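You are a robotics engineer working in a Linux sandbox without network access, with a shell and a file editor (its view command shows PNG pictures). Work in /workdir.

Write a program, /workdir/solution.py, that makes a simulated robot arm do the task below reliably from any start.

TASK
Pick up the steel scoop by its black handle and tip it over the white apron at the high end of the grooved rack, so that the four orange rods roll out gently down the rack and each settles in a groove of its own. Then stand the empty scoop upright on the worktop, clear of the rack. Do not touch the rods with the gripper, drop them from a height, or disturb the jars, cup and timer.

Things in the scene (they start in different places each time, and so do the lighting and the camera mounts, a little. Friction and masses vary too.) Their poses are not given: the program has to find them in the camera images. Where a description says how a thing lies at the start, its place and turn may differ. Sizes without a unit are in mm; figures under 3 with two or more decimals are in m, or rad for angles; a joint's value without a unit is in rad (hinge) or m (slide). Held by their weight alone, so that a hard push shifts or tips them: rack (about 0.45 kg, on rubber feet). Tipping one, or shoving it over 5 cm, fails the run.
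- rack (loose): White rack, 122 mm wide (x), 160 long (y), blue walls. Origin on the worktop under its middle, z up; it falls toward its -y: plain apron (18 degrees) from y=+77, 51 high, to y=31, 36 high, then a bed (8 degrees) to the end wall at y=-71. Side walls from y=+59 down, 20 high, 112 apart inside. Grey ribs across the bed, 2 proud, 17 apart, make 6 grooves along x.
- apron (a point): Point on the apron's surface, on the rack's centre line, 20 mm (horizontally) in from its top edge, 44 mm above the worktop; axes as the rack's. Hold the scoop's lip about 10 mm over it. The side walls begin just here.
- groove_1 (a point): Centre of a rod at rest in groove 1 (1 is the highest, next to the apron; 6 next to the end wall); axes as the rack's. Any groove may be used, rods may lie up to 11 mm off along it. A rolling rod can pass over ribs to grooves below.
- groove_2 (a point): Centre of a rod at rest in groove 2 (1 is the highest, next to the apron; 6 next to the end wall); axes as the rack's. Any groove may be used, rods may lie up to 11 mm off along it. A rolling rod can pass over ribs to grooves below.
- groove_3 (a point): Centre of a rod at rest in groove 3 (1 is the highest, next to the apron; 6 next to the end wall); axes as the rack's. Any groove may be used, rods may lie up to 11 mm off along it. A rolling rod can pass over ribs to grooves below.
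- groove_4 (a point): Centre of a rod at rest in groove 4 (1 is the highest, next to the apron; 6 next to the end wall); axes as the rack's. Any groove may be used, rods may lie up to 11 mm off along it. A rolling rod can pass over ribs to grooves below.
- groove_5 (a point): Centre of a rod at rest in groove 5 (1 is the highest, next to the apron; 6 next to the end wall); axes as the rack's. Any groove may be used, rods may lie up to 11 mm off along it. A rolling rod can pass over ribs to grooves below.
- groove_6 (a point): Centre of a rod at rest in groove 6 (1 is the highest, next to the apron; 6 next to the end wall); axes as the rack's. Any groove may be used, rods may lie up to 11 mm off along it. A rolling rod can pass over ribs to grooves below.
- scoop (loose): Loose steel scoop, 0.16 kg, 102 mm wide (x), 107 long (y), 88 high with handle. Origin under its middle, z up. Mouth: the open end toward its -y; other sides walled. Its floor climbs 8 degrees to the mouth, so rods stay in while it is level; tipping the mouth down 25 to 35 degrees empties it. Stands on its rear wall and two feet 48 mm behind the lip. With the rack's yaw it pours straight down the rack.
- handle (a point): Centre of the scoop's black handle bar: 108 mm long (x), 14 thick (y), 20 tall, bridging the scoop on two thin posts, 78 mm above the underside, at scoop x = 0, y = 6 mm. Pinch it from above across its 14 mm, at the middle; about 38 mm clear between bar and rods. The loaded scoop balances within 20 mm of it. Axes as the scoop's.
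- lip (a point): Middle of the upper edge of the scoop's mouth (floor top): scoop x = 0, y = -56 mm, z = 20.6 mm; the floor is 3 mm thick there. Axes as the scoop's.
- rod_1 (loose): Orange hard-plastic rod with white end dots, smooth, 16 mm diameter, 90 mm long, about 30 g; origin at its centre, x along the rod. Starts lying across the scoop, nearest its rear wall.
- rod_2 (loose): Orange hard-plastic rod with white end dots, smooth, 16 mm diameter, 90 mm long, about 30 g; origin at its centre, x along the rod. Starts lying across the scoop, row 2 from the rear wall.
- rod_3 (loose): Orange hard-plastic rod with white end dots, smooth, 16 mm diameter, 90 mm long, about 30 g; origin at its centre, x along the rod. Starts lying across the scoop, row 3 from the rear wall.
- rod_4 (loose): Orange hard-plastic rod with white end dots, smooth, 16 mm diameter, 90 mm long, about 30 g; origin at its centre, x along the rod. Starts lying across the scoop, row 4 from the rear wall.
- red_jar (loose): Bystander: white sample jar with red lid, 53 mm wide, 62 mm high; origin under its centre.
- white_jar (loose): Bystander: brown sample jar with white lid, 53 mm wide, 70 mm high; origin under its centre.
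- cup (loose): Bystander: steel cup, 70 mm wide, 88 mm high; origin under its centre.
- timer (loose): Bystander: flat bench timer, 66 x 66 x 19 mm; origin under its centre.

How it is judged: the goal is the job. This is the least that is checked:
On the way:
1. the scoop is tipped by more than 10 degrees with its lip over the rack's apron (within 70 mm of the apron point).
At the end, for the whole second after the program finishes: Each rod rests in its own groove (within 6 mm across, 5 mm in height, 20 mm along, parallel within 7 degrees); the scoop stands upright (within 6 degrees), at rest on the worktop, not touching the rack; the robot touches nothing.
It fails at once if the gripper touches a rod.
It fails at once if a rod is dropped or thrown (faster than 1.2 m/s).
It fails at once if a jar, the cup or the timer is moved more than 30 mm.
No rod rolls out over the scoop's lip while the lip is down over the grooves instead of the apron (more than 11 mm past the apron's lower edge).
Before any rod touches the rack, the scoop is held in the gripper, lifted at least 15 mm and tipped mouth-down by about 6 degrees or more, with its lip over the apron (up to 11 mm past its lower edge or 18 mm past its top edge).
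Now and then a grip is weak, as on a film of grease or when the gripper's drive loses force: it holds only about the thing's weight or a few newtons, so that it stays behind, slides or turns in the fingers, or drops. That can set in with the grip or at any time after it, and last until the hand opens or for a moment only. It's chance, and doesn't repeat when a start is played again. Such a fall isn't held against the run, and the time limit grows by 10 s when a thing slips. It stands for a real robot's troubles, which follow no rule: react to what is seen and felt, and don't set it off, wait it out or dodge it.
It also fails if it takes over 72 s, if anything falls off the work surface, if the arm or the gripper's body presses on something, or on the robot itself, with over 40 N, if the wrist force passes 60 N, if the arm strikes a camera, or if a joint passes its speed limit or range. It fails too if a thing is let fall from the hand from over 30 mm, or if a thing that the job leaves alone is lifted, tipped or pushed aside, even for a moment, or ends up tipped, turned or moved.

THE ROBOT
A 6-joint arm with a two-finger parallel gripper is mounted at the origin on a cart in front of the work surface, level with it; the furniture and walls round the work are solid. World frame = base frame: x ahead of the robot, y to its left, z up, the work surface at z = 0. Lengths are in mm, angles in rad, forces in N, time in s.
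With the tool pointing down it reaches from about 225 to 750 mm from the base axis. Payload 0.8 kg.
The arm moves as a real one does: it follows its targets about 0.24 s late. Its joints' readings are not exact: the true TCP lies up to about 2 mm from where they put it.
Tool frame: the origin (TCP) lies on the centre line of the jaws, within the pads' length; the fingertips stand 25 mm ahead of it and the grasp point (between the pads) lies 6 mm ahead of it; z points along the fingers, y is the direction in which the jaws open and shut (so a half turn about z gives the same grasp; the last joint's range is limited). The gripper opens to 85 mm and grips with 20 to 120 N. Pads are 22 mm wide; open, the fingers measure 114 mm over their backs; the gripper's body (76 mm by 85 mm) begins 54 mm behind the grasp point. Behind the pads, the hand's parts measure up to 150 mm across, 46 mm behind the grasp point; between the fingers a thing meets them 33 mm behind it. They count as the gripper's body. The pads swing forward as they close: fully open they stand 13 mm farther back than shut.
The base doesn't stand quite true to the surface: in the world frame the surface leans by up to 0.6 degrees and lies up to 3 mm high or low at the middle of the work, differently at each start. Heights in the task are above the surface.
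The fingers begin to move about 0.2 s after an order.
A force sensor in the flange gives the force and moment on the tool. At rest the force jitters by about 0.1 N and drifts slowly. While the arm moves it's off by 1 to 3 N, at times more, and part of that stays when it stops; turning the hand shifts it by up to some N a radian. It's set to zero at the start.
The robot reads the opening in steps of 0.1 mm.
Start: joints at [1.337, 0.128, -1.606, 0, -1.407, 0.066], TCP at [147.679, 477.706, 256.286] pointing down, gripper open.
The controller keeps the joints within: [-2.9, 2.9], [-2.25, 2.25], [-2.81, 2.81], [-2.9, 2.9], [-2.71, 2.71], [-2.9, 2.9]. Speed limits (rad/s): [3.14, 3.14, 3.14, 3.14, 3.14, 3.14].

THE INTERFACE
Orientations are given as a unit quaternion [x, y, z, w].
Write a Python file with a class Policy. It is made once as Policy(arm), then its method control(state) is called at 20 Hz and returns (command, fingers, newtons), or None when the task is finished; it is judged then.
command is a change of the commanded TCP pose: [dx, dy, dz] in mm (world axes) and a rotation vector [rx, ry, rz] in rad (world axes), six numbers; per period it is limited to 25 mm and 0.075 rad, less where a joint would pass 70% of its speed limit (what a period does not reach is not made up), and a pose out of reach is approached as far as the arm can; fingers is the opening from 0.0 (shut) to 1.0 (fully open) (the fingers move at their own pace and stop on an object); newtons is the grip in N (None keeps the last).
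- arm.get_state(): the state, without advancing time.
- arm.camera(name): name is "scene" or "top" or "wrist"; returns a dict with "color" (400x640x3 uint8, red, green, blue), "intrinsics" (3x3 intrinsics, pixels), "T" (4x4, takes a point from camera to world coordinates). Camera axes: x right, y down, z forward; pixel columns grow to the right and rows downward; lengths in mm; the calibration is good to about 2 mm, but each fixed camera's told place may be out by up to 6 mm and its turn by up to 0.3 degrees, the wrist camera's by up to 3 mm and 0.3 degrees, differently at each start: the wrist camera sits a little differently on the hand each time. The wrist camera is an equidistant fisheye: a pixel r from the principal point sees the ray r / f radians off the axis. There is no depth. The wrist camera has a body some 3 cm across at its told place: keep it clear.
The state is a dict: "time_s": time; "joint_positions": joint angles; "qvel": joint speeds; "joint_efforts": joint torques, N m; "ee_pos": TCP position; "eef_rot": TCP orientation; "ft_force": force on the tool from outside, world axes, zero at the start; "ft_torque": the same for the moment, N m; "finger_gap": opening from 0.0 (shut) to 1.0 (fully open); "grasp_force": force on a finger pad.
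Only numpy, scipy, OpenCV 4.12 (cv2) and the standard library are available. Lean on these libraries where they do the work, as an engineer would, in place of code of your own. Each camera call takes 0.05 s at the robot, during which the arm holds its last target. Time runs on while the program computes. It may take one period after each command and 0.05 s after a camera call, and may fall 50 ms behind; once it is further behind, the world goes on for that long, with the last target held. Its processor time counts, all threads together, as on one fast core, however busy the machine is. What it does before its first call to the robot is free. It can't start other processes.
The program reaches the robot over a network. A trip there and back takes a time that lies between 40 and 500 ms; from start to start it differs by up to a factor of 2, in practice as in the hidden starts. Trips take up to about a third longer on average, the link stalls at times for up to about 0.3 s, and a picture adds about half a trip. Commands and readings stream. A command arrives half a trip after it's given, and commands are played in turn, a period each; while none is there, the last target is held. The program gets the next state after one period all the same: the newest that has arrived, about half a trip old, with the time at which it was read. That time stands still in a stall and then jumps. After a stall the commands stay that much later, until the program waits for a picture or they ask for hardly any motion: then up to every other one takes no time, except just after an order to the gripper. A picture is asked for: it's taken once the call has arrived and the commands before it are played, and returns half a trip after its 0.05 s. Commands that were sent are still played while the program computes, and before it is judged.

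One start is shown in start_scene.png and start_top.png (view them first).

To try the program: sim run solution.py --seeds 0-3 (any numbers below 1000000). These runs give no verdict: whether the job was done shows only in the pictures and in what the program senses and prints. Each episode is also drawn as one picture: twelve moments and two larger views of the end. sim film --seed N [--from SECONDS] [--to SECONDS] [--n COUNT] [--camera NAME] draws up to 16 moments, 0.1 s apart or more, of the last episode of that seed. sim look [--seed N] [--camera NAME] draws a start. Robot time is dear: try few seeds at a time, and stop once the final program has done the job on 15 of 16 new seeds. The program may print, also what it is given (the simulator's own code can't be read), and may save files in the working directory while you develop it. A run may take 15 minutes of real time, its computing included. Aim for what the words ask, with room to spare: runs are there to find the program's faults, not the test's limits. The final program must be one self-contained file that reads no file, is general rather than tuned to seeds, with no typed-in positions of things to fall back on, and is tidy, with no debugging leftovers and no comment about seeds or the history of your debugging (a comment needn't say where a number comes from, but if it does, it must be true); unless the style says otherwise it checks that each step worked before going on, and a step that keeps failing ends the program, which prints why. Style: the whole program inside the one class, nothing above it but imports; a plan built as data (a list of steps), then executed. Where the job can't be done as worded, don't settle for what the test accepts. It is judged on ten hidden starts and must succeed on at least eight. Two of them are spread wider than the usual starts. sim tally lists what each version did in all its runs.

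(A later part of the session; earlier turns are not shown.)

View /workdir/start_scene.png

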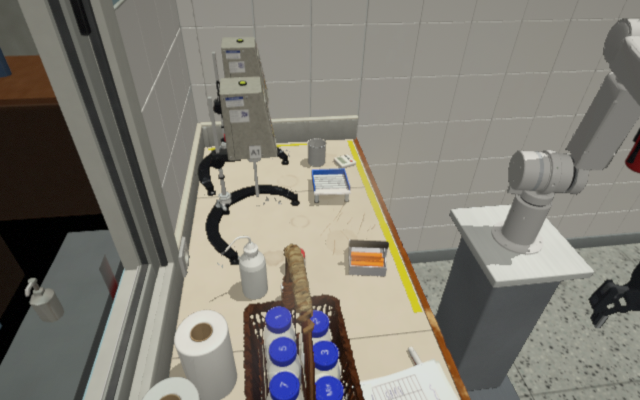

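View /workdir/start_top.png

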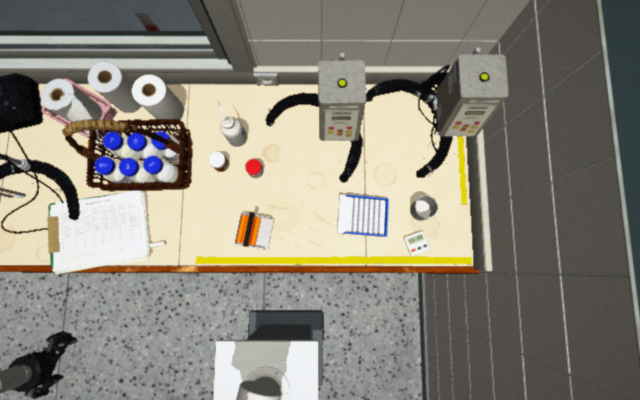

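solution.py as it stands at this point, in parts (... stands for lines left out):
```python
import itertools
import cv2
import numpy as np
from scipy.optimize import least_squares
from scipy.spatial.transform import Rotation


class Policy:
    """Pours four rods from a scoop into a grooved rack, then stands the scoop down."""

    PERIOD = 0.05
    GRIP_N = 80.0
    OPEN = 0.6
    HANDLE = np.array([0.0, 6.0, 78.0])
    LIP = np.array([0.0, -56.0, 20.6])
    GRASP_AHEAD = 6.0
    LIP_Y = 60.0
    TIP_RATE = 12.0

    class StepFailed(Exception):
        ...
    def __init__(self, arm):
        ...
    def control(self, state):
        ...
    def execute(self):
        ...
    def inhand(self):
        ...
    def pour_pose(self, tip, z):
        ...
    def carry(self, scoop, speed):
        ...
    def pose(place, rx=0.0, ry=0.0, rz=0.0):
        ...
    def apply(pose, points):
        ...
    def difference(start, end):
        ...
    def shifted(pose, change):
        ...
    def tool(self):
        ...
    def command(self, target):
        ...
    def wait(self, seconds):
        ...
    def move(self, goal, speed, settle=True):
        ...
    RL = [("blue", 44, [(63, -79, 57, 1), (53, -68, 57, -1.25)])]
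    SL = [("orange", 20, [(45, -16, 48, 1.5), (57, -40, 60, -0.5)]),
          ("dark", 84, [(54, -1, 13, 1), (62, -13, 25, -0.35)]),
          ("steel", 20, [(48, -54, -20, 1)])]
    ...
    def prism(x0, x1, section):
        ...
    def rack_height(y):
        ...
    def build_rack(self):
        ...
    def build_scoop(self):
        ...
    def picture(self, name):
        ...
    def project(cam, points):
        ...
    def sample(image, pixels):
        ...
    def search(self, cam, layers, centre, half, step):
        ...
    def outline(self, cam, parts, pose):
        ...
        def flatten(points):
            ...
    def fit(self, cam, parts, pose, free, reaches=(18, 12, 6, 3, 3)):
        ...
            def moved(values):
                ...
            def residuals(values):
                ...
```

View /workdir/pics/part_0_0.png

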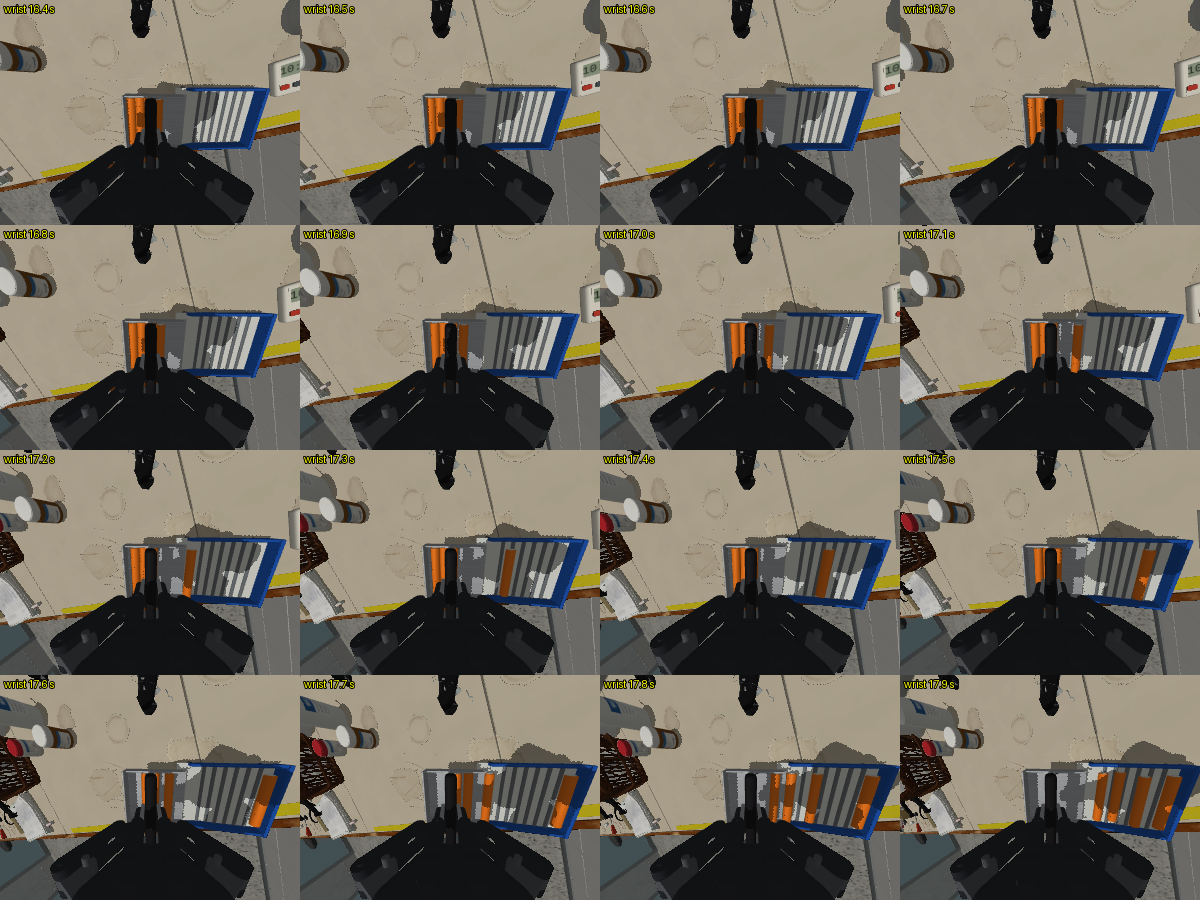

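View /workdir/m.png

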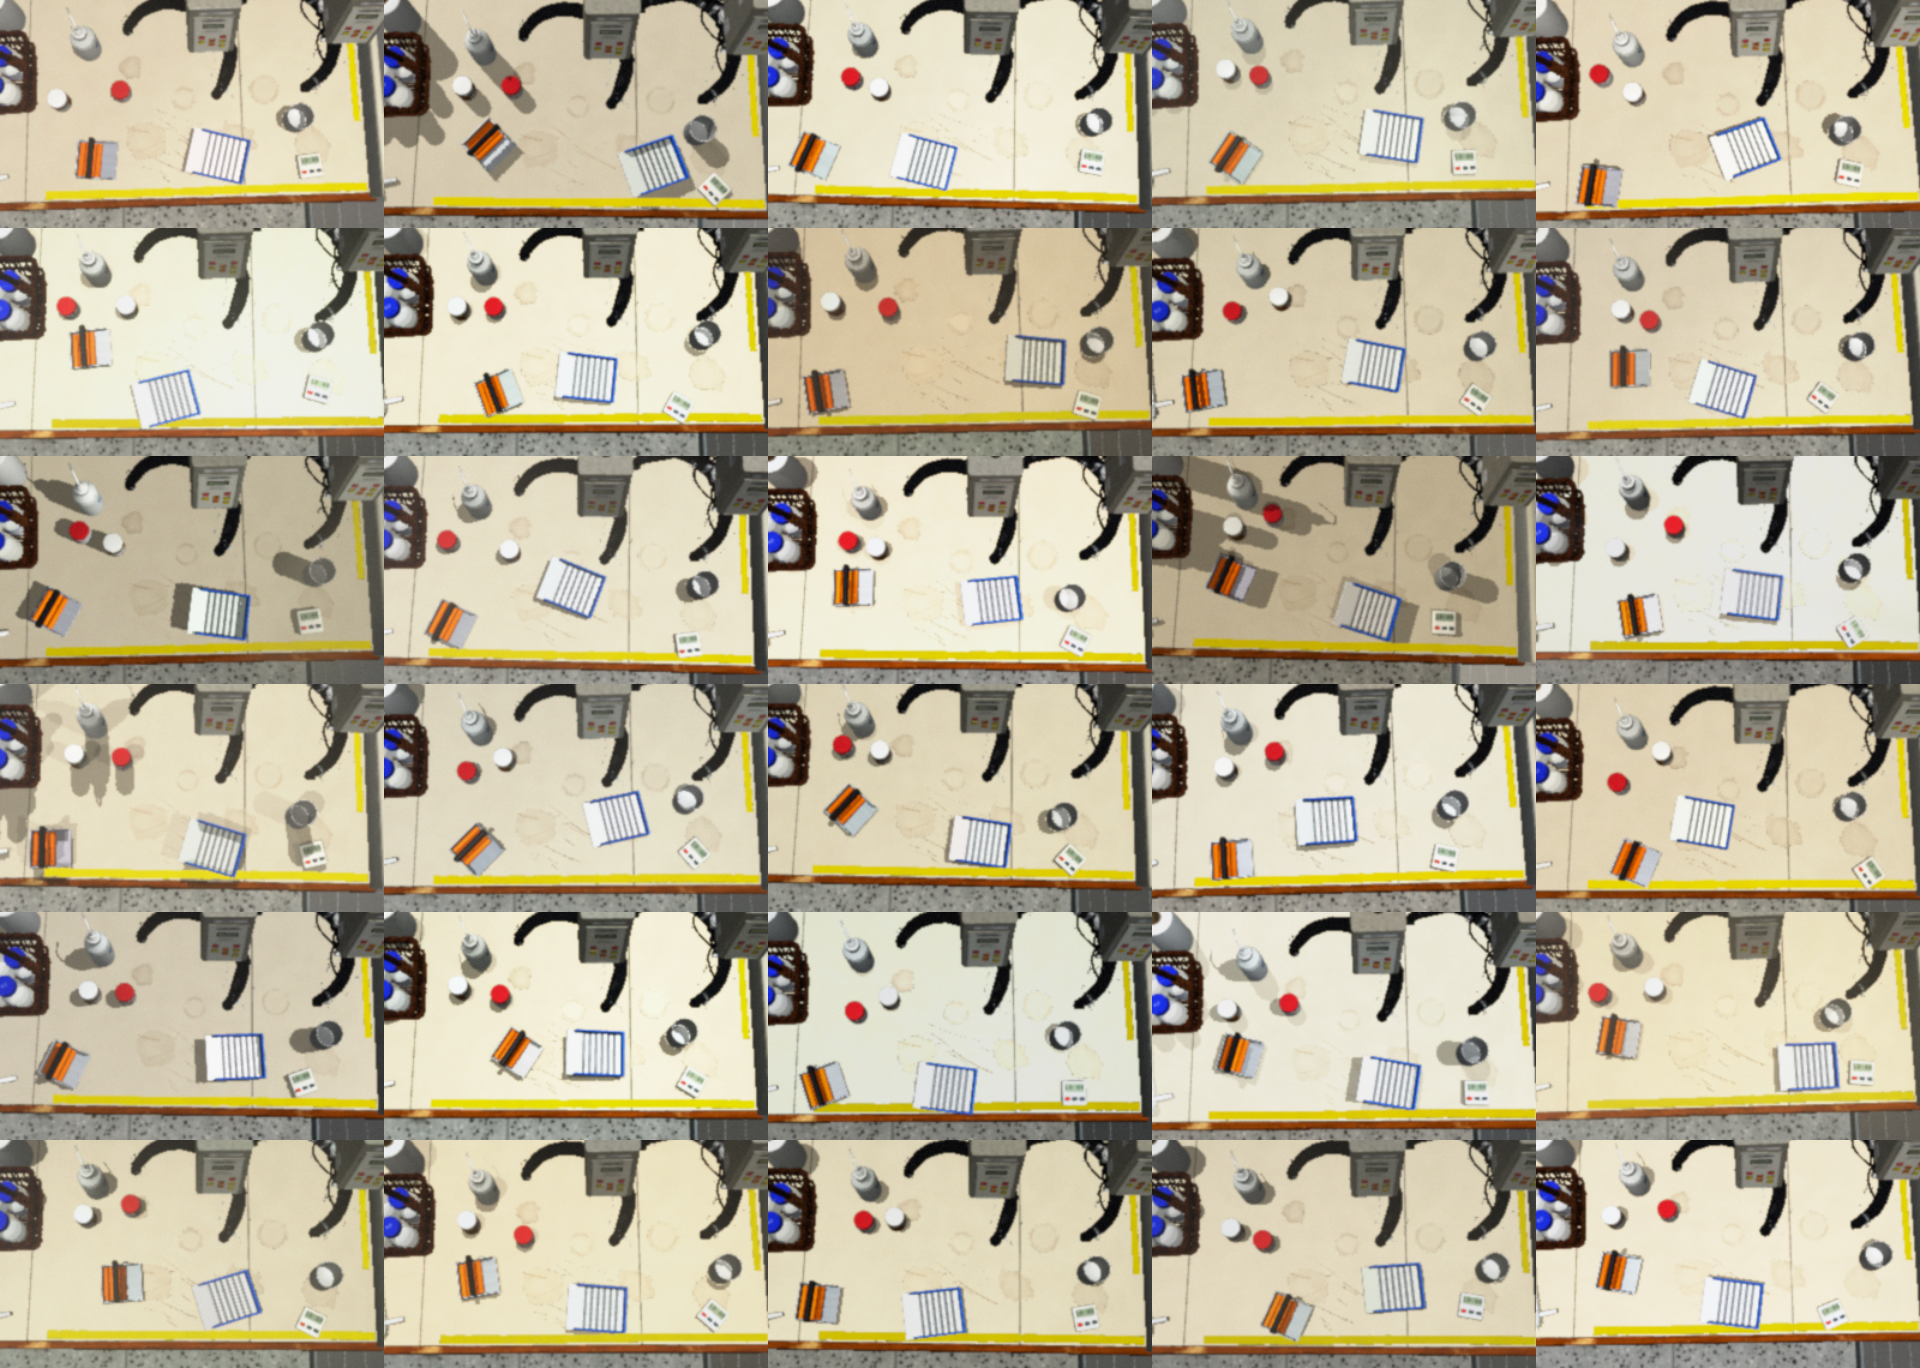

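```bash
cd /workdir; cat > solution.py <<'E'
import itertools

import cv2
import numpy as np
from scipy import ndimage
from scipy.optimize import least_squares
from scipy.spatial.transform import Rotation


class Policy:
    """Pours four rods from a scoop into a grooved rack, then stands the scoop down.

    The top camera finds things roughly; the wrist camera measures them by fitting edge models.
    Poses are 4x4 matrices in mm. Steps are generators that yield one command per period and
    raise StepFailed when their check does not hold.
    """

    PERIOD = 0.05
    MAX_FAILURES = 4        # of one step, before the program gives up

    GRIP_N = 80.0
    WEAK_GRIP_N = 30.0
    CONTACT_N = 15.0        # a change of wrist force that stops a move
    FULL_GAP = 85.0
    HANDLE_GAP = (8.0, 20.0)
    OPEN = 0.6
    GRASP_AHEAD = 6.0       # grasp point ahead of the TCP
    HAND_ROW = 250          # the fingers show below this row of the wrist picture

    HANDLE = np.array([0.0, 6.0, 78.0])
    LIP = np.array([0.0, -56.0, 20.6])
    GROOVE_Y = 21.4 - 16.83 * np.arange(6)
    ROD_RADIUS = 8.0
    ROD_COUNT = 4
    JAR_RADIUS = 26.5
    JAR_HEIGHT = 70.0

    CARRY_HEIGHT = 20.0     # low, so that a scoop that slips keeps its rods
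    CARRY_SPEED = 160.0
    LIP_Y = 60.0            # the lip's place on the rack while pouring
    LIP_HEIGHTS = ((0.0, 6.0, 18.0), (66.0, 59.0, 55.0))  # tip in degrees: height of the lip
    TIP_RATE = 10.0         # degrees a second

    # Templates seen from above: layers of (mask, height, boxes), a box being (half width, y0, y1, weight).
    RACK_TEMPLATE = [("blue", 44, [(63, -79, 57, 1.0), (53, -68, 57, -1.25)])]
    HANDLE_TEMPLATE = [("dark", 84, [(54, -1, 13, 1.0), (62, -13, 25, -0.35)])]
    SCOOP_TEMPLATE = HANDLE_TEMPLATE + [("orange", 20, [(45, -16, 48, 1.5), (57, -40, 60, -0.5)])]

    UPRIGHT = (0, 1, 2, 5)  # degrees of freedom of a fit: x, y, z, yaw
    ANY_POSE = (0, 1, 2, 3, 4, 5)

    class StepFailed(Exception):
        """A step did not achieve what it is for."""

    def __init__(self, arm):
        self.arm = arm
        self.rack_model = self.build_rack()
        self.scoop_model = self.build_scoop()
        self.underside = np.array([(x, y, z) for x in np.linspace(-51, 51, 7)
                                   for y, z in ((-56, 17.6), (-40, 15), (-24, 13), (-8, 0), (12, 0), (32, 0), (51, 0))])
        self.state = None
        self.target = None      # commanded tool pose
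        self.fingers = 1.0
        self.mount = None       # wrist camera in the tool frame
        self.rack = None
        self.scoop = None       # where the scoop was last seen or left
        self.home = None        # where the scoop stood at the start, a place known to be free
        self.jars = []
        self.hold = None        # scoop in the tool frame while it is gripped
        self.emptied = False
        self.seated = 0
        self.plan = self.build_plan()
        self.runner = self.execute()

    def control(self, state):
        self.state = state
        return next(self.runner, None)

    # ------------------------------------------------------------------ plan

    def build_plan(self):
        """After a failure the hand is freed and the plan resumes at the step named by "retry"."""
        def loaded():
            return not self.emptied

        def unfinished():
            return not (self.emptied and self.stands_clear())

        def holding():
            return self.hold is not None

        return [
            {"name": "survey", "do": self.survey, "retry": "survey"},
            {"name": "measure rack", "do": self.measure_rack, "retry": "measure rack"},
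            {"name": "measure scoop", "do": self.measure_scoop, "retry": "measure scoop"},
            {"name": "grasp", "do": self.grasp, "if": unfinished, "retry": "measure scoop"},
            {"name": "lift", "do": self.lift, "if": holding, "retry": "measure scoop"},
            {"name": "carry to rack", "do": self.carry_to_rack, "if": loaded, "retry": "measure scoop"},
            {"name": "line up", "do": self.line_up, "if": loaded, "retry": "measure scoop"},
            {"name": "pour", "do": self.pour, "if": loaded, "retry": "measure scoop"},
            {"name": "set down", "do": self.set_down, "if": holding, "retry": "measure scoop"},
            {"name": "check scoop", "do": self.check_scoop, "retry": "measure scoop"},
            {"name": "check rods", "do": self.check_rods, "retry": "check rods"},
        ]

    def execute(self):
        self.target = self.tool()
        names = [step["name"] for step in self.plan]
        failures = dict.fromkeys(names, 0)
        index = 0
        while index < len(self.plan):
            step = self.plan[index]
            try:
                if "if" not in step or step["if"]():
                    yield from step["do"]()
                index += 1
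            except self.StepFailed as reason:
                print(f"{self.state['time_s']:.1f} s: '{step['name']}' failed: {reason}")
                failures[step["name"]] += 1
                yield from self.free_hand()
                if failures[step["name"]] == self.MAX_FAILURES:
                    print(f"Giving up: '{step['name']}' keeps failing: {reason}")
                    return
                index = names.index(step["retry"])
        print("Done: each rod lies in its own groove and the scoop stands clear of the rack.")

    def require(self, condition, reason):
        if not condition:
            raise self.StepFailed(reason)

    # ------------------------------------------------------------------ steps

    def survey(self):
        yield from self.wait(self.PERIOD)
        self.mount = np.linalg.inv(self.tool()) @ self.picture("wrist")["T"]
        cam = self.picture("top")
        in_reach = self.grid((475, 0), (275, 750), 5.0)
        self.rack, score = self.search(cam, self.RACK_TEMPLATE, in_reach)
        self.require(score > 0.15, "the top camera does not show the rack")
        self.scoop, score = self.search(cam, self.SCOOP_TEMPLATE, in_reach)
        self.require(score > 0.7, "the top camera does not show the scoop")
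        self.jars = self.find_jars(cam)

    def measure_rack(self):
        yield from self.move(self.view_pose(self.rack, 155), 450)
        cam = self.picture("wrist")
        rough, _ = self.search(cam, self.RACK_TEMPLATE, self.grid(self.rack[:2, 3], (150, 150), 3.0))
        rack, quality = self.fit(cam, self.rack_model, rough, self.UPRIGHT)
        self.require(quality > 0.55, "the wrist camera does not show the rack")
        self.rack = rack

    def measure_scoop(self):
        """Looks again from a better place if the scoop is not where it was expected."""
        for _ in range(3):
            yield from self.move(self.view_pose(self.levelled(self.scoop), 165), 400)
            cam = self.picture("wrist")
            expected = self.scoop
            self.scoop, quality = self.locate_scoop(cam)
            if quality > 0.5 and np.linalg.norm(self.difference(expected, self.scoop)[:2]) < 40:
                break
        self.require(quality > 0.5, "the wrist camera does not show the scoop")
        self.require(self.tilt(self.scoop) < 45, "the scoop has fallen over")
        self.emptied = self.is_empty(cam, self.scoop)
        if self.home is None:
            self.home = self.scoop

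    def grasp(self):
        goal = self.facing(self.scoop, self.HANDLE + (0, 0, self.GRASP_AHEAD))
        self.fingers = self.OPEN
        yield from self.move(goal @ self.pose((0, 0, -35)), 200, settle=False)
        yield from self.move(goal, 80)
        self.fingers = 0.0
        yield from self.wait(0.5)
        yield from self.wait_until(lambda: self.gap() < self.HANDLE_GAP[1], 2.0)
        yield from self.wait(0.2)
        self.hold = np.linalg.inv(goal) @ self.scoop
        self.require(self.handle_in_fingers(), "the fingers did not close on the handle")
        self.require(self.state["grasp_force"] > self.WEAK_GRIP_N, "the grip is weak")
        self.require(self.look_at_hold()[1] < 8, "the handle sits badly in the fingers")

    def lift(self):
        scoop = self.target @ self.hold
        height = self.CARRY_HEIGHT + max(0.0, self.shortfall(scoop) - self.CARRY_HEIGHT)
        yield from self.carry([self.raised(scoop, height)], 80)
        self.check_hold()

    def carry_to_rack(self):
        """Stops just short of the apron, at pouring height, to check the hold."""
        goal = self.pour_pose(0)
        back = self.difference(goal, self.target @ self.hold)
        back[2] = 0
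        yield from self.travel(self.shifted(goal, back * min(1.0, 45 / np.linalg.norm(back[:2]))))
        self.check_hold()

    def line_up(self):
        for _ in range(3):
            goal = self.pour_pose(0)
            yield from self.travel(goal, land=True)
            rack, quality = self.fit(self.check_hold(), self.rack_model, self.rack, self.UPRIGHT, (6, 4, 3))
            if quality < 0.5:
                rack, quality = self.refind_rack()
            self.require(quality > 0.5, "the rack is not ahead of the scoop")
            self.rack = rack
            if np.linalg.norm(self.difference(goal, self.pour_pose(0))[:3]) < 2.5:
                return
        raise self.StepFailed("the lip does not come to its place over the apron")

    def pour(self):
        """Turns the scoop about its lip, slowly enough for the rods to leave one by one."""
        tip = 0.0
        for end in (30.0, 36.0):
            tips = np.arange(tip, end, self.TIP_RATE * self.PERIOD)
            yield from self.stream([self.pour_pose(t) @ np.linalg.inv(self.hold) for t in tips] )
            yield from self.wait(1.0)
            tip = end
            cam, _ = self.look_at_hold()
            self.emptied = self.is_empty(cam, self.target @ self.hold)
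            if self.emptied:
                return
        raise self.StepFailed("rods stay in the scoop")

    def set_down(self):
        yield from self.travel(self.raised(self.home, self.CARRY_HEIGHT))
        self.look_at_hold()
        yield from self.carry([self.raised(self.home, 0.5)], 50)
        yield from self.release()

    def check_scoop(self):
        yield from self.measure_scoop()
        self.require(self.emptied, "the scoop is not empty")
        self.require(self.stands_clear(), "the scoop does not stand upright, clear of the rack")

    def check_rods(self):
        yield from self.measure_rack()
        seated = self.count_seated(self.picture("wrist"))
        self.require(seated == self.ROD_COUNT, f"{seated} of {self.ROD_COUNT} rods lie in a groove")

    # ------------------------------------------------------------------ holding and letting go

    def gap(self):
        return self.state["finger_gap"] * self.FULL_GAP

    def handle_in_fingers(self):
        return self.HANDLE_GAP[0] < self.gap() < self.HANDLE_GAP[1]

    def look_at_hold(self):
        """Measures the scoop in the hand. Returns the picture and how far the scoop has slipped."""
        self.require(self.handle_in_fingers(), "the scoop has left the fingers")
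        cam = self.picture("wrist")
        tool = cam["T"] @ np.linalg.inv(self.mount)
        guesses = [tool @ self.pose((0, 0, sag)) @ self.hold for sag in (0, 10, 20)]
        scoop, quality = self.best_fit(cam, guesses, 0.6, (8, 5, 3, 3))
        self.require(quality > 0.35, "the scoop is not seen in the hand")
        hold = np.linalg.inv(tool) @ scoop
        slip = np.linalg.norm(self.apply(hold, self.underside) - self.apply(self.hold, self.underside), axis=1).mean()
        if slip > 2.5:
            self.hold = hold
        return cam, slip

    def check_hold(self):
        """A loaded scoop only goes on in a firm grip."""
        cam, slip = self.look_at_hold()
        if not self.emptied:
            self.require(slip < 4, f"the scoop slipped {slip:.0f} mm in the fingers")
            self.require(self.state["grasp_force"] > self.WEAK_GRIP_N, "the grip is weak")
        return cam

    def release(self):
        self.scoop = self.tool() @ self.hold
        self.hold = None
        self.fingers = self.OPEN
        yield from self.wait(0.3)
        yield from self.wait_until(lambda: self.gap() > self.OPEN * self.FULL_GAP - 5, 2.0)
        yield from self.move(self.target @ self.pose((0, 0, -45)), 150, settle=False)

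    def free_hand(self):
        """Leaves the hand open and above everything, putting the scoop back first if it hangs in the fingers."""
        yield from self.wait(0.3)
        if self.hold is not None:
            on_worktop = self.apply(self.target @ self.hold, self.underside)[:, 2].min() < self.home[2, 3] + 5
            for _ in range(self.MAX_FAILURES):
                if on_worktop or self.hold is None or self.gap() < self.HANDLE_GAP[0]:
                    break
                try:
                    yield from self.set_down()
                except self.StepFailed as reason:
                    print(f"Putting the scoop back: {reason}")
                    yield from self.wait(0.3)
        try:
            if self.hold is not None:
                yield from self.release()
            elif self.target[2, 3] < 120:
                yield from self.move(self.target @ self.pose((0, 0, -45)), 150)
        except self.StepFailed as reason:
            print(f"Drawing back: {reason}")

    # ------------------------------------------------------------------ where to go

    def facing(self, thing, place, lean=0.0):
        """Tool pose pointing down at a place on a thing, the wrist camera on the side away from the base."""
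        turn = 0.0 if thing[:2, 0] @ thing[:2, 3] > 0 else np.pi
        return thing @ self.pose(place, rz=turn) @ self.pose((0, 0, 0), ry=-lean) @ self.pose((0, 0, 0), rx=np.pi)

    def view_pose(self, thing, height):
        """Puts the wrist camera, which sits beside the fingers, over the thing."""
        return self.facing(thing, (0, 0, height), lean=0.14) @ self.pose((-45, 0, 0))

    def pour_pose(self, tip):
        """Scoop pose for a tip in degrees, raised if a jar stands under it."""
        lip = (0, self.LIP_Y, np.interp(tip, *self.LIP_HEIGHTS))
        scoop = self.rack @ self.pose(lip, rx=np.radians(tip)) @ self.pose(-self.LIP)
        return self.raised(scoop, self.jar_shortfall(scoop))

    def jar_shortfall(self, scoop):
        """How far the scoop must rise to clear the jars. The safe height falls off steeply around each."""
        points = self.apply(scoop, self.underside)
        needed = 0.0
        for jar in self.jars:
            outside = (np.linalg.norm(points[:, :2] - jar, axis=1) - self.JAR_RADIUS - 12).clip(0)
            needed = max(needed, np.max(self.rack[2, 3] + self.JAR_HEIGHT + 6 - 4 * outside - points[:, 2]))
        return needed

    def rack_distances(self, scoop):
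        """The scoop's underside in the rack's frame, and how far outside the rack's outline each point is."""
        points = self.apply(np.linalg.inv(self.rack) @ scoop, self.underside)
        return points, np.linalg.norm((abs(points[:, :2]) - (61, 80)).clip(0), axis=1)

    def shortfall(self, scoop):
        """How far the scoop must rise to be carried over the worktop, the rack and the jars."""
        points, outside = self.rack_distances(scoop)
        safe = np.interp(points[:, 1], (52, 58), (72, 59)) - 2 * (outside - 8).clip(0)
        return max(np.max(np.maximum(safe, self.CARRY_HEIGHT) - points[:, 2]), self.jar_shortfall(scoop))

    def stands_clear(self):
        return self.tilt(self.scoop) < 4 and self.rack_distances(self.scoop)[1].min() > 10

    # ------------------------------------------------------------------ motion

    def tool(self):
        tool = self.pose(self.state["ee_pos"])
        tool[:3, :3] = Rotation.from_quat(self.state["eef_rot"]).as_matrix()
        return tool

    def command(self, target):
        change = self.difference(self.target, target)
        self.target = target
        return change, self.fingers, self.GRIP_N

    def wait(self, seconds):
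        for _ in range(round(seconds / self.PERIOD)):
            yield self.command(self.target)

    def wait_until(self, condition, seconds):
        deadline = self.state["time_s"] + seconds
        while not condition() and self.state["time_s"] < deadline:
            yield self.command(self.target)

    def stream(self, targets, settle=True):
        """Plays tool poses, one a period. Stops if the hand meets something or loses the scoop."""
        force = np.array(self.state["ft_force"])
        deadline = np.inf
        for count in itertools.count(1):
            yield self.command(targets[min(count, len(targets)) - 1])
            push = self.state["ft_force"] - force
            if np.linalg.norm(push) > self.CONTACT_N:
                yield from self.back_off(3 * push / np.linalg.norm(push))
                raise self.StepFailed("the hand met something")
            self.require(self.hold is None or self.gap() > self.HANDLE_GAP[0], "the scoop has left the fingers")
            if count >= len(targets):
                error = self.difference(self.tool(), self.target)
                distance, angle = np.linalg.norm(error[:3]), np.linalg.norm(error[3:])
                if not settle or (distance < 1.5 and angle < 0.008):
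                    return
                deadline = min(deadline, self.state["time_s"] + 1.5)
                if self.state["time_s"] > deadline:
                    if distance > 4 or angle > 0.03:
                        self.target = self.tool()
                        raise self.StepFailed("the arm did not reach its goal")
                    return

    def back_off(self, away):
        start = self.target
        change = self.difference(start, self.tool()) + np.r_[away, 0, 0, 0]
        count = int(max(np.linalg.norm(change[:3]) / 15, np.linalg.norm(change[3:]) / 0.04)) + 1
        for k in range(count):
            yield self.command(self.shifted(start, change * (k + 1) / count))

    def follow(self, waypoints, speed, settle=True):
        """Moves the tool through waypoints, starting and stopping softly."""
        poses = [self.target] + list(waypoints)
        changes = [self.difference(a, b) for a, b in zip(poses, poses[1:])]
        times = np.cumsum([0] + [max(np.linalg.norm(c[:3]) / speed, np.linalg.norm(c[3:]) / 0.8, 1e-6) for c in changes])
        count = int(max(1.5 * times[-1], 0.4) / self.PERIOD) + 1
        u = np.arange(1, count + 1) / count
        progress = np.interp(times[-1] * u * u * (3 - 2 * u), times, np.arange(len(poses)))
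        legs = np.minimum(progress.astype(int), len(changes) - 1)
        yield from self.stream([self.shifted(poses[k], changes[k] * (p - k)) for k, p in zip(legs, progress)], settle)

    def move(self, goal, speed, settle=True):
        yield from self.follow([goal], speed, settle)

    def carry(self, scoop_poses, speed):
        yield from self.follow([scoop @ np.linalg.inv(self.hold) for scoop in scoop_poses], speed)

    def travel(self, goal, land=False):
        """Carries the scoop straight to a goal, as low as is safe. Stays above the goal unless told to land."""
        start = self.target @ self.hold
        change = self.difference(start, goal)
        shares = np.linspace(0, 1, int(np.linalg.norm(change[:3]) / 6) + 3)
        line = [self.shifted(start, change * share) for share in shares]
        ends = np.minimum(shares, 1 - shares) * np.linalg.norm(change[:2])
        sags = (ends - 20).clip(0)
        rises = np.array([self.shortfall(self.raised(scoop, -sag)) - sag for scoop, sag in zip(line, sags)])
        rises = ndimage.uniform_filter1d(ndimage.maximum_filter1d(rises, 3), 3)
        path = [self.raised(scoop, rise) for scoop, rise in zip(line, rises)]
        yield from self.carry(path + [goal] * land, self.CARRY_SPEED)

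    # ------------------------------------------------------------------ geometry

    @staticmethod
    def pose(place, rx=0.0, ry=0.0, rz=0.0):
        matrix = np.eye(4)
        matrix[:3, :3] = Rotation.from_euler("xyz", (rx, ry, rz)).as_matrix()
        matrix[:3, 3] = place
        return matrix

    @staticmethod
    def apply(pose, points):
        return points @ pose[:3, :3].T + pose[:3, 3]

    @staticmethod
    def difference(start, end):
        """Shift and rotation vector, in world axes, from one pose to another."""
        turn = Rotation.from_matrix(end[:3, :3] @ start[:3, :3].T).as_rotvec()
        return np.r_[end[:3, 3] - start[:3, 3], turn]

    @staticmethod
    def shifted(pose, change):
        result = pose.copy()
        result[:3, 3] += change[:3]
        result[:3, :3] = Rotation.from_rotvec(change[3:]).as_matrix() @ pose[:3, :3]
        return result

    @staticmethod
    def raised(pose, height):
        result = pose.copy()
        result[2, 3] += height
        return result

    @staticmethod
    def tilt(pose):
        return np.degrees(np.arccos(np.clip(pose[2, 2], -1, 1)))

    def levelled(self, pose):
        """The pose standing upright on the worktop."""
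        return self.pose((pose[0, 3], pose[1, 3], self.rack[2, 3]), rz=np.arctan2(pose[1, 0], pose[0, 0]))

    # ------------------------------------------------------------------ shapes, as convex parts of a kind

    @staticmethod
    def prism(x0, x1, section):
        return np.array([(x, y, z) for x in (x0, x1) for y, z in section], float)

    @staticmethod
    def rack_height(y):
        return np.interp(y, (-80, 31, 77), (20.4, 36, 51))

    def build_rack(self):
        parts = [("blue", self.prism(-60.5, 60.5, [(-71.3, 21.7), (-76.3, 21), (-79, 41.5), (-74, 42.2)]))]
        for side in (-1, 1):
            for section in ([(58, 44.8), (53, 60.5), (31, 36), (29, 53.5)], [(31, 36), (29, 53.5), (-71, 21.7), (-73, 40)]):
                parts.append(("blue", self.prism(56 * side, 60.5 * side, section)))
        rib = ((-3.3, 0), (3.3, 0), (-1.6, 1.6), (1.6, 1.6))
        for y in 31.3 - 16.83 * np.arange(6):
            parts.append(("rib", self.prism(-56, 56, [(y + dy, self.rack_height(y + dy) + dz) for dy, dz in rib])))
        return parts

    def build_scoop(self):
        radius = 4.8
        rounding = np.array([v for v in itertools.product((0, 1), repeat=3) if any(v)], float)
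        corner = np.array([54, 6.9, 10]) - radius + radius * rounding / np.linalg.norm(rounding, axis=1, keepdims=True)
        bar = np.vstack([corner * signs for signs in itertools.product((-1, 1), repeat=3)]) + self.HANDLE
        parts = [("dark", bar),
                 ("steel", self.prism(-51, 51, [(-56, 20.6), (-56, 17.6), (48, 6), (48, 3)])),
                 ("steel", self.prism(-50.5, 50.5, [(50.6, 0), (50.6, 37.4), (48, 0), (48, 37.4)]))]
        for side in (-1, 1):
            parts.append(("steel", self.prism(48 * side, 51 * side, [(48, 3), (48, 29.8), (-46.5, 42.8), (-50, 18)])))
        return parts

    # ------------------------------------------------------------------ pictures

    def picture(self, name):
        """Takes a picture and adds edge images (higher inside a part of that kind) and soft colour masks."""
        cam = dict(self.arm.camera(name), fisheye=name == "wrist")
        red, green, blue = cv2.split(cv2.GaussianBlur(cam["color"].astype(np.float32), (0, 0), 0.6))
        total = red + green + blue + 15
        coolness = (blue - red) / total
        value = np.maximum(red, np.maximum(green, blue))
        darkness = -0.6 * np.log(value + 25)
        dark = np.clip((110 - value) / 60, 0, 1)
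        hand = np.zeros_like(value)
        if cam["fisheye"]:
            hand[self.HAND_ROW:] = value[self.HAND_ROW:] < 50
            dark[self.HAND_ROW:] = 0
        cam["edges"] = {"blue": 2 * np.clip(coolness, 0, 0.25), "steel": 5 * np.clip(coolness, -0.18, 0.08),
                        "dark": darkness, "rib": darkness}
        cam["masks"] = {
            "blue": np.clip(5 * coolness - 0.15, 0, 1),
            "dark": dark,
            "hand": hand,
            "orange": np.clip(8 * (red - green) / total - 0.8, 0, 1) * np.clip(10 * (green - blue) / total - 0.8, 0, 1),
            "red": np.clip(3 * (red - green) / total - 0.6, 0, 1),
            "white": blue / np.median(blue)}
        return cam

    @staticmethod
    def project(cam, points):
        local = (points - cam["T"][:3, 3]) @ cam["T"][:3, :3]
        radial = np.hypot(local[..., 0], local[..., 1]) + 1e-9
        scale = np.arctan2(radial, local[..., 2]) / radial if cam["fisheye"] else 1 / local[..., 2]
        matrix = cam["intrinsics"]
        return local[..., :2] * scale[..., None] * np.diag(matrix)[:2] + matrix[:2, 2]

    @staticmethod
    def sample(image, pixels):
        return cv2.remap(image, pixels.astype(np.float32), None, cv2.INTER_LINEAR, borderMode=cv2.BORDER_REPLICATE)

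    @staticmethod
    def grid(centre, half_size, step):
        return np.meshgrid(*[c + np.arange(-h, h + step / 2, step) for c, h in zip(centre, half_size)], indexing="ij")

    def mask_at(self, cam, kind, x, y, z, frame=np.eye(4)):
        """A colour mask looked up at a 2D array of points given in a frame."""
        points = np.dstack(np.broadcast_arrays(x, y, z))
        return self.sample(cam["masks"][kind], self.project(cam, self.apply(frame, points)))

    # ------------------------------------------------------------------ finding things

    def search(self, cam, template, grid):
        """Best upright pose of a template over a grid on the worktop, and its score."""
        x, y = grid
        step = x[1, 0] - x[0, 0]
        maps = [self.mask_at(cam, kind, x, y, z) for kind, z, _ in template]
        a, b = self.grid((0, 0), (100 // step * step,) * 2, step)
        best_score, best = -np.inf, None
        for yaw in np.radians(np.arange(-180, 180, 7.5)):
            u, v = a * np.cos(yaw) + b * np.sin(yaw), b * np.cos(yaw) - a * np.sin(yaw)
            score = 0
            for image, (_, _, boxes) in zip(maps, template):
                kernel = sum(weight * np.clip((half_width - abs(u)) / step + 0.5, 0, 1)
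                             * np.clip(np.minimum(v - y0, y1 - v) / step + 0.5, 0, 1)
                             for half_width, y0, y1, weight in boxes)
                kernel = np.float32(kernel / kernel.clip(0).sum())
                score = score + cv2.filter2D(image, -1, kernel, borderType=cv2.BORDER_CONSTANT)
            peak = np.unravel_index(score.argmax(), score.shape)
            if score[peak] > best_score:
                best_score, best = score[peak], self.pose((x[peak], y[peak], 0), rz=yaw)
        return best, best_score

    def find_jars(self, cam):
        """Centres of lid-sized red or white discs around the scoop and the rack."""
        step = 3.0
        x, y = self.grid((self.rack[:2, 3] + self.scoop[:2, 3]) / 2, (300, 450), step)
        a, b = self.grid((0, 0), (36, 36), step)
        radius, sector = np.hypot(a, b), np.floor(np.arctan2(a, b) / (np.pi / 3)) % 6
        disc = np.float32(radius < self.JAR_RADIUS - 4)
        rims = [np.float32((abs(radius - self.JAR_RADIUS - 5) < 3.5) & (sector == k)) for k in range(6)]
        jars = []
        for kind, height, threshold in (("red", 62, 0.4), ("white", 70, 0.03)):
            image = self.mask_at(cam, kind, x, y, height)
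            outside = np.sort([cv2.filter2D(image, -1, rim / rim.sum()) for rim in rims], axis=0)[-2]
            score = cv2.filter2D(image, -1, disc / disc.sum()) - outside
            peaks = (score > threshold) & (score == ndimage.maximum_filter(score, 17))
            jars += list(np.c_[x[peaks], y[peaks]])
        return [jar for jar in jars if self.outside(self.rack, jar, (61, 80)) and self.outside(self.scoop, jar, (51, 56))]

    def outside(self, thing, place, half_size):
        return np.any(abs(thing[:2, :2].T @ (place - thing[:2, 3])) > np.add(half_size, 10))

    def locate_scoop(self, cam):
        """Finds the handle, then fits the scoop under it: either way round, standing or leaning."""
        rough, _ = self.search(cam, self.HANDLE_TEMPLATE, self.grid(self.scoop[:2, 3], (120, 120), 3.0))
        if rough[:2, 0] @ self.scoop[:2, 0] < 0:
            rough = rough @ self.pose((0, 2 * self.HANDLE[1], 0), rz=np.pi)
        guesses = [rough @ self.pose(self.HANDLE + (0, 0, 0.5 * abs(lean)), rx=np.radians(lean), rz=turn) @ self.pose(-self.HANDLE)
                   for lean in (0, -15, -30, 15) for turn in (0, np.pi)]
        scoop, quality = self.best_fit(cam, guesses, 0.75, (18, 12, 6, 3, 3))
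        if self.tilt(scoop) < 3:
            return self.fit(cam, self.scoop_model, self.levelled(scoop), self.UPRIGHT, (8, 4, 3))
        return scoop, quality

    def refind_rack(self):
        cam = self.picture("wrist")
        rough, _ = self.search(cam, self.RACK_TEMPLATE, self.grid(self.rack[:2, 3], (150, 150), 3.0))
        return self.fit(cam, self.rack_model, rough, self.UPRIGHT)

    def is_empty(self, cam, scoop):
        x, y = self.grid((0, -4), (36, 48), 3.0)
        return self.mask_at(cam, "orange", x, y, self.LIP[2] - 0.14 * (y - self.LIP[1]) + self.ROD_RADIUS, scoop).mean() < 0.02

    def count_seated(self, cam):
        """Grooves that show a rod along their whole middle, on both sides of their centre line."""
        x, across = self.grid((0, 0), (32, 4), 2.0)
        height = self.rack_height(self.GROOVE_Y) + self.ROD_RADIUS + 0.5
        return sum((self.mask_at(cam, "orange", x, y + across, z, self.rack) > 0.3).mean() > 0.9
                   for y, z in zip(self.GROOVE_Y, height))

    # ------------------------------------------------------------------ fitting edge models

    def best_fit(self, cam, guesses, good_enough, reaches):
        best = (guesses[0], 0.0)
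        for guess in guesses:
            best = max(best, self.fit(cam, self.scoop_model, guess, self.ANY_POSE, reaches), key=lambda fit: fit[1])
            if best[1] > good_enough:
                break
        return best

    def outline(self, cam, parts, pose):
        """Points on the model's visible silhouette, with their tangents and kinds."""
        eye = self.apply(np.linalg.inv(pose), cam["T"][:3, 3])
        facing = Rotation.align_vectors([(0, 0, 1)], [-eye])[0].as_matrix()

        def flatten(points):
            local = (points - eye) @ facing.T
            return np.float32(300 * local[:, :2] / local[:, 2:])

        hulls = [corners[cv2.convexHull(flatten(corners), returnPoints=False)[:, 0]] for _, corners in parts]
        points, tangents, owners = [], [], []
        for index, hull in enumerate(hulls):
            for start, edge in zip(hull, np.roll(hull, -1, axis=0) - hull):
                length = np.linalg.norm(edge)
                if length > 4:
                    count = max(int(length / 4), 3)
                    points.append(start + np.outer((np.arange(count) + 0.5) / count, edge))
                    tangents += [edge / length] * count
                    owners += [index] * count
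        points, tangents, owners = np.vstack(points), np.array(tangents), np.array(owners)
        kinds = np.array([kind for kind, _ in parts])[owners]
        flat, visible = flatten(points).tolist(), np.ones(len(points), bool)
        for index, ((kind, _), hull) in enumerate(zip(parts, hulls)):
            if kind != "rib":
                polygon = flatten(hull)
                covered = np.array([cv2.pointPolygonTest(polygon, point, True) > -0.7 for point in flat])
                visible &= ~covered | (owners == index) | (kinds == "dark")
        return points[visible], tangents[visible], kinds[visible]

    def edge_offsets(self, cam, pixels, normals, kinds, reach):
        """Distance along each outward normal to the strongest edge within reach, and that edge's contrast."""
        offsets = np.arange(-reach - 1, reach + 1.1, 0.5)
        lines = pixels[:, None] + normals[:, None] * offsets[:, None]
        profiles = np.zeros(lines.shape[:2])
        for kind in set(kinds):
            profiles[kinds == kind] = self.sample(cam["edges"][kind], lines[kinds == kind])
        contrast, offsets = profiles[:, :-4] - profiles[:, 4:], offsets[2:-2]
        peak = (contrast * (1 - 0.4 * (offsets / reach) ** 2)).argmax(1).clip(1, len(offsets) - 2)
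        before, at, after = (contrast[np.arange(len(peak)), peak + k] for k in (-1, 0, 1))
        curvature = np.minimum(before - 2 * at + after, -1e-6)
        return offsets[peak] + 0.5 * np.clip((before - after) / (2 * curvature), -1, 1), at

    def fit(self, cam, parts, pose, free, reaches=(18, 12, 6, 3, 3)):
        """Pulls a model onto the picture's edges. Returns its pose and the share of its outline that matches."""
        quality = 0.0
        for reach in reaches:
            points, tangents, kinds = self.outline(cam, parts, pose)
            pixels = self.project(cam, self.apply(pose, points))
            along = self.project(cam, self.apply(pose, points + 0.5 * tangents)) - pixels
            normals = along[:, ::-1] * (1, -1) / (np.linalg.norm(along, axis=1, keepdims=True) + 1e-9)
            offsets, contrast = self.edge_offsets(cam, pixels, normals, kinds, reach)
            in_view = self.sample(cam["masks"]["hand"], (pixels + 4 * normals)[None])[0] < 0.5
            # The ribs all look alike, so they only count once the walls have placed the rack.
            found = in_view & (contrast > 0.1) & ((kinds != "rib") | (reach < 10))
            if found.sum() < 20:
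                return pose, 0.0

            def moved(values):
                change = np.zeros(6)
                change[list(free)] = values
                return pose @ self.shifted(np.eye(4), change * (1, 1, 1, 0.01, 0.01, 0.01))

            def residuals(values):
                motion = self.project(cam, self.apply(moved(values), points[found])) - pixels[found]
                return np.r_[(motion * normals[found]).sum(1) - offsets[found], 0.02 * values]

            result = least_squares(residuals, np.zeros(len(free)), loss="cauchy", f_scale=reach / 5, max_nfev=12, ftol=1e-3)
            pose = moved(result.x)
            quality = np.sum(abs(result.fun[:found.sum()]) < 1) / in_view.sum()
        return pose, quality
E
cat > off.py <<'E'
import pickle,glob,numpy as np,cv2,time
from solution import Policy
np.set_printoptions(precision=1,suppress=True)
st,d=pickle.load(open(glob.glob('d/p_*')[0],'rb'))
class A:
    def camera(s,n): return s.c
a=A();P=Policy(a);ims=[]
for i in list(range(1,7))+list(range(9,39)):
    im=cv2.imread(f'pics/look_{i}.png');a.c=dict(d['top'],color=im[...,::-1].copy());t=time.time()
    cam=P.picture('top');g=P.grid((475,0),(275,750),5.)
    P.rack,s1=P.search(cam,P.RACK_TEMPLATE,g);P.scoop,s2=P.search(cam,P.SCOOP_TEMPLATE,g);P.jars=P.find_jars(cam)
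    print(i,'%.2f %.2f'%(s1,s2),P.rack[:2,3],P.scoop[:2,3],len(P.jars),'%.1f %.1f'%(P.jar_shortfall(P.scoop),P.pour_pose(15)[2,3]),'%.2f'%(time.time()-t))
    for T in(P.rack,P.scoop):
        u=P.project(cam,P.apply(T,np.array([[0,0,30],[0,-90,30.]]))).astype(int);cv2.arrowedLine(im,tuple(u[0]),tuple(u[1]),(0,200,0),1)
    for j in P.jars: cv2.circle(im,tuple(P.project(cam,np.r_[j,66]).astype(int)),11,(255,0,255),1)
    ims.append(im[100:290,160:480])
cv2.imwrite('m.png',np.vstack([np.hstack(ims[i:i+6]) for i in range(0,36,6)]))
E
OMP_NUM_THREADS=1 python3 off.py
```

View /workdir/m.png

```text
1 0.42 1.52 [ 490. -235.] [565. 115.] 60 58.4 78.1 1.03
2 0.43 1.34 [ 500. -205.] [490. 135.] 66 76.0 67.7 1.01
3 0.45 1.41 [ 580. -270.] [550. 140.] 69 76.0 78.1 1.09
4 0.53 1.44 [505. -60.] [575. 150.] 56 76.0 50.6 0.93
5 0.46 1.39 [545. -30.] [530. 145.] 66 63.0 50.6 0.98
6 0.40 0.99 [520. -50.] [585. 150.] 52 76.0 50.6 1.37
9 0.33 0.97 [ 510. -205.] [500. 120.] 61 76.0 78.1 1.14
10 0.64 1.48 [ 485. -340.] [540. 100.] 53 54.9 50.6 1.02
11 0.38 1.49 [495. -40.] [510. 255.] 71 76.0 50.6 1.56
12 0.44 1.08 [ 565. -265.] [505. 155.] 65 76.0 50.6 1.66
13 0.61 1.52 [ 530. -185.] [430. 205.] 72 0.0 78.1 1.61
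14 0.37 0.70 [470. -70.] [605. 140.] 53 76.0 78.1 1.55
15 0.56 1.45 [ 530. -165.] [485.  70.] 73 76.0 78.1 1.01
16 0.36 1.14 [ 575. -340.] [485. 220.] 63 76.0 78.1 1.10
17 0.52 1.46 [ 560. -215.] [490. 240.] 65 76.0 78.1 0.99
18 0.30 0.97 [615. 510.] [550. 130.] 64 76.0 67.7 0.93
19 0.61 1.52 [ 505. -210.] [510. 230.] 66 76.0 78.1 0.92
20 0.39 0.91 [ 575. -125.] [480. 195.] 63 76.0 78.1 0.94
21 0.54 1.34 [ 540. -220.] [575. 155.] 66 76.0 78.1 0.95
22 0.52 1.49 [ 515. -200.] [605. 170.] 65 76.0 62.8 1.05
23 0.47 1.44 [ 560. -200.] [500. 100.] 74 76.0 78.1 0.99
24 0.39 1.04 [ 490. -190.] [490. 240.] 72 76.0 65.9 1.07
25 0.44 1.25 [ 565. -240.] [485. 130.] 67 76.0 67.7 1.01
26 0.55 1.41 [ 505. -190.] [590. 160.] 67 0.0 78.1 0.97
27 0.59 1.45 [560. -90.] [460. 165.] 62 76.0 50.6 0.97
28 0.37 1.50 [555. -70.] [450. 110.] 59 0.0 50.6 0.95
29 0.57 1.29 [ 540. -250.] [525. 205.] 70 76.0 78.1 1.09
30 0.61 1.40 [ 550. -190.] [555.  20.] 71 58.4 78.1 1.01
31 0.51 1.52 [ 455. -100.] [465. 225.] 70 0.0 78.1 1.03
32 0.56 1.53 [ 470. -255.] [545. 145.] 63 76.0 78.1 1.74
33 0.37 0.88 [ 515. -350.] [595. 160.] 56 76.0 50.6 1.09
34 0.37 0.62 [ 500. -230.] [545.  55.] 57 58.4 78.1 1.08
35 0.38 1.17 [ 480. -190.] [560. 130.] 58 76.0 72.9 1.00
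36 0.45 1.52 [465. -70.] [490. 245.] 67 76.0 50.6 1.45
37 0.46 1.18 [ 535. -270.] [455.  20.] 69 76.0 66.7 1.43
38 0.46 1.46 [ 495. -145.] [575. 160.] 63 76.0 78.1 1.42
```

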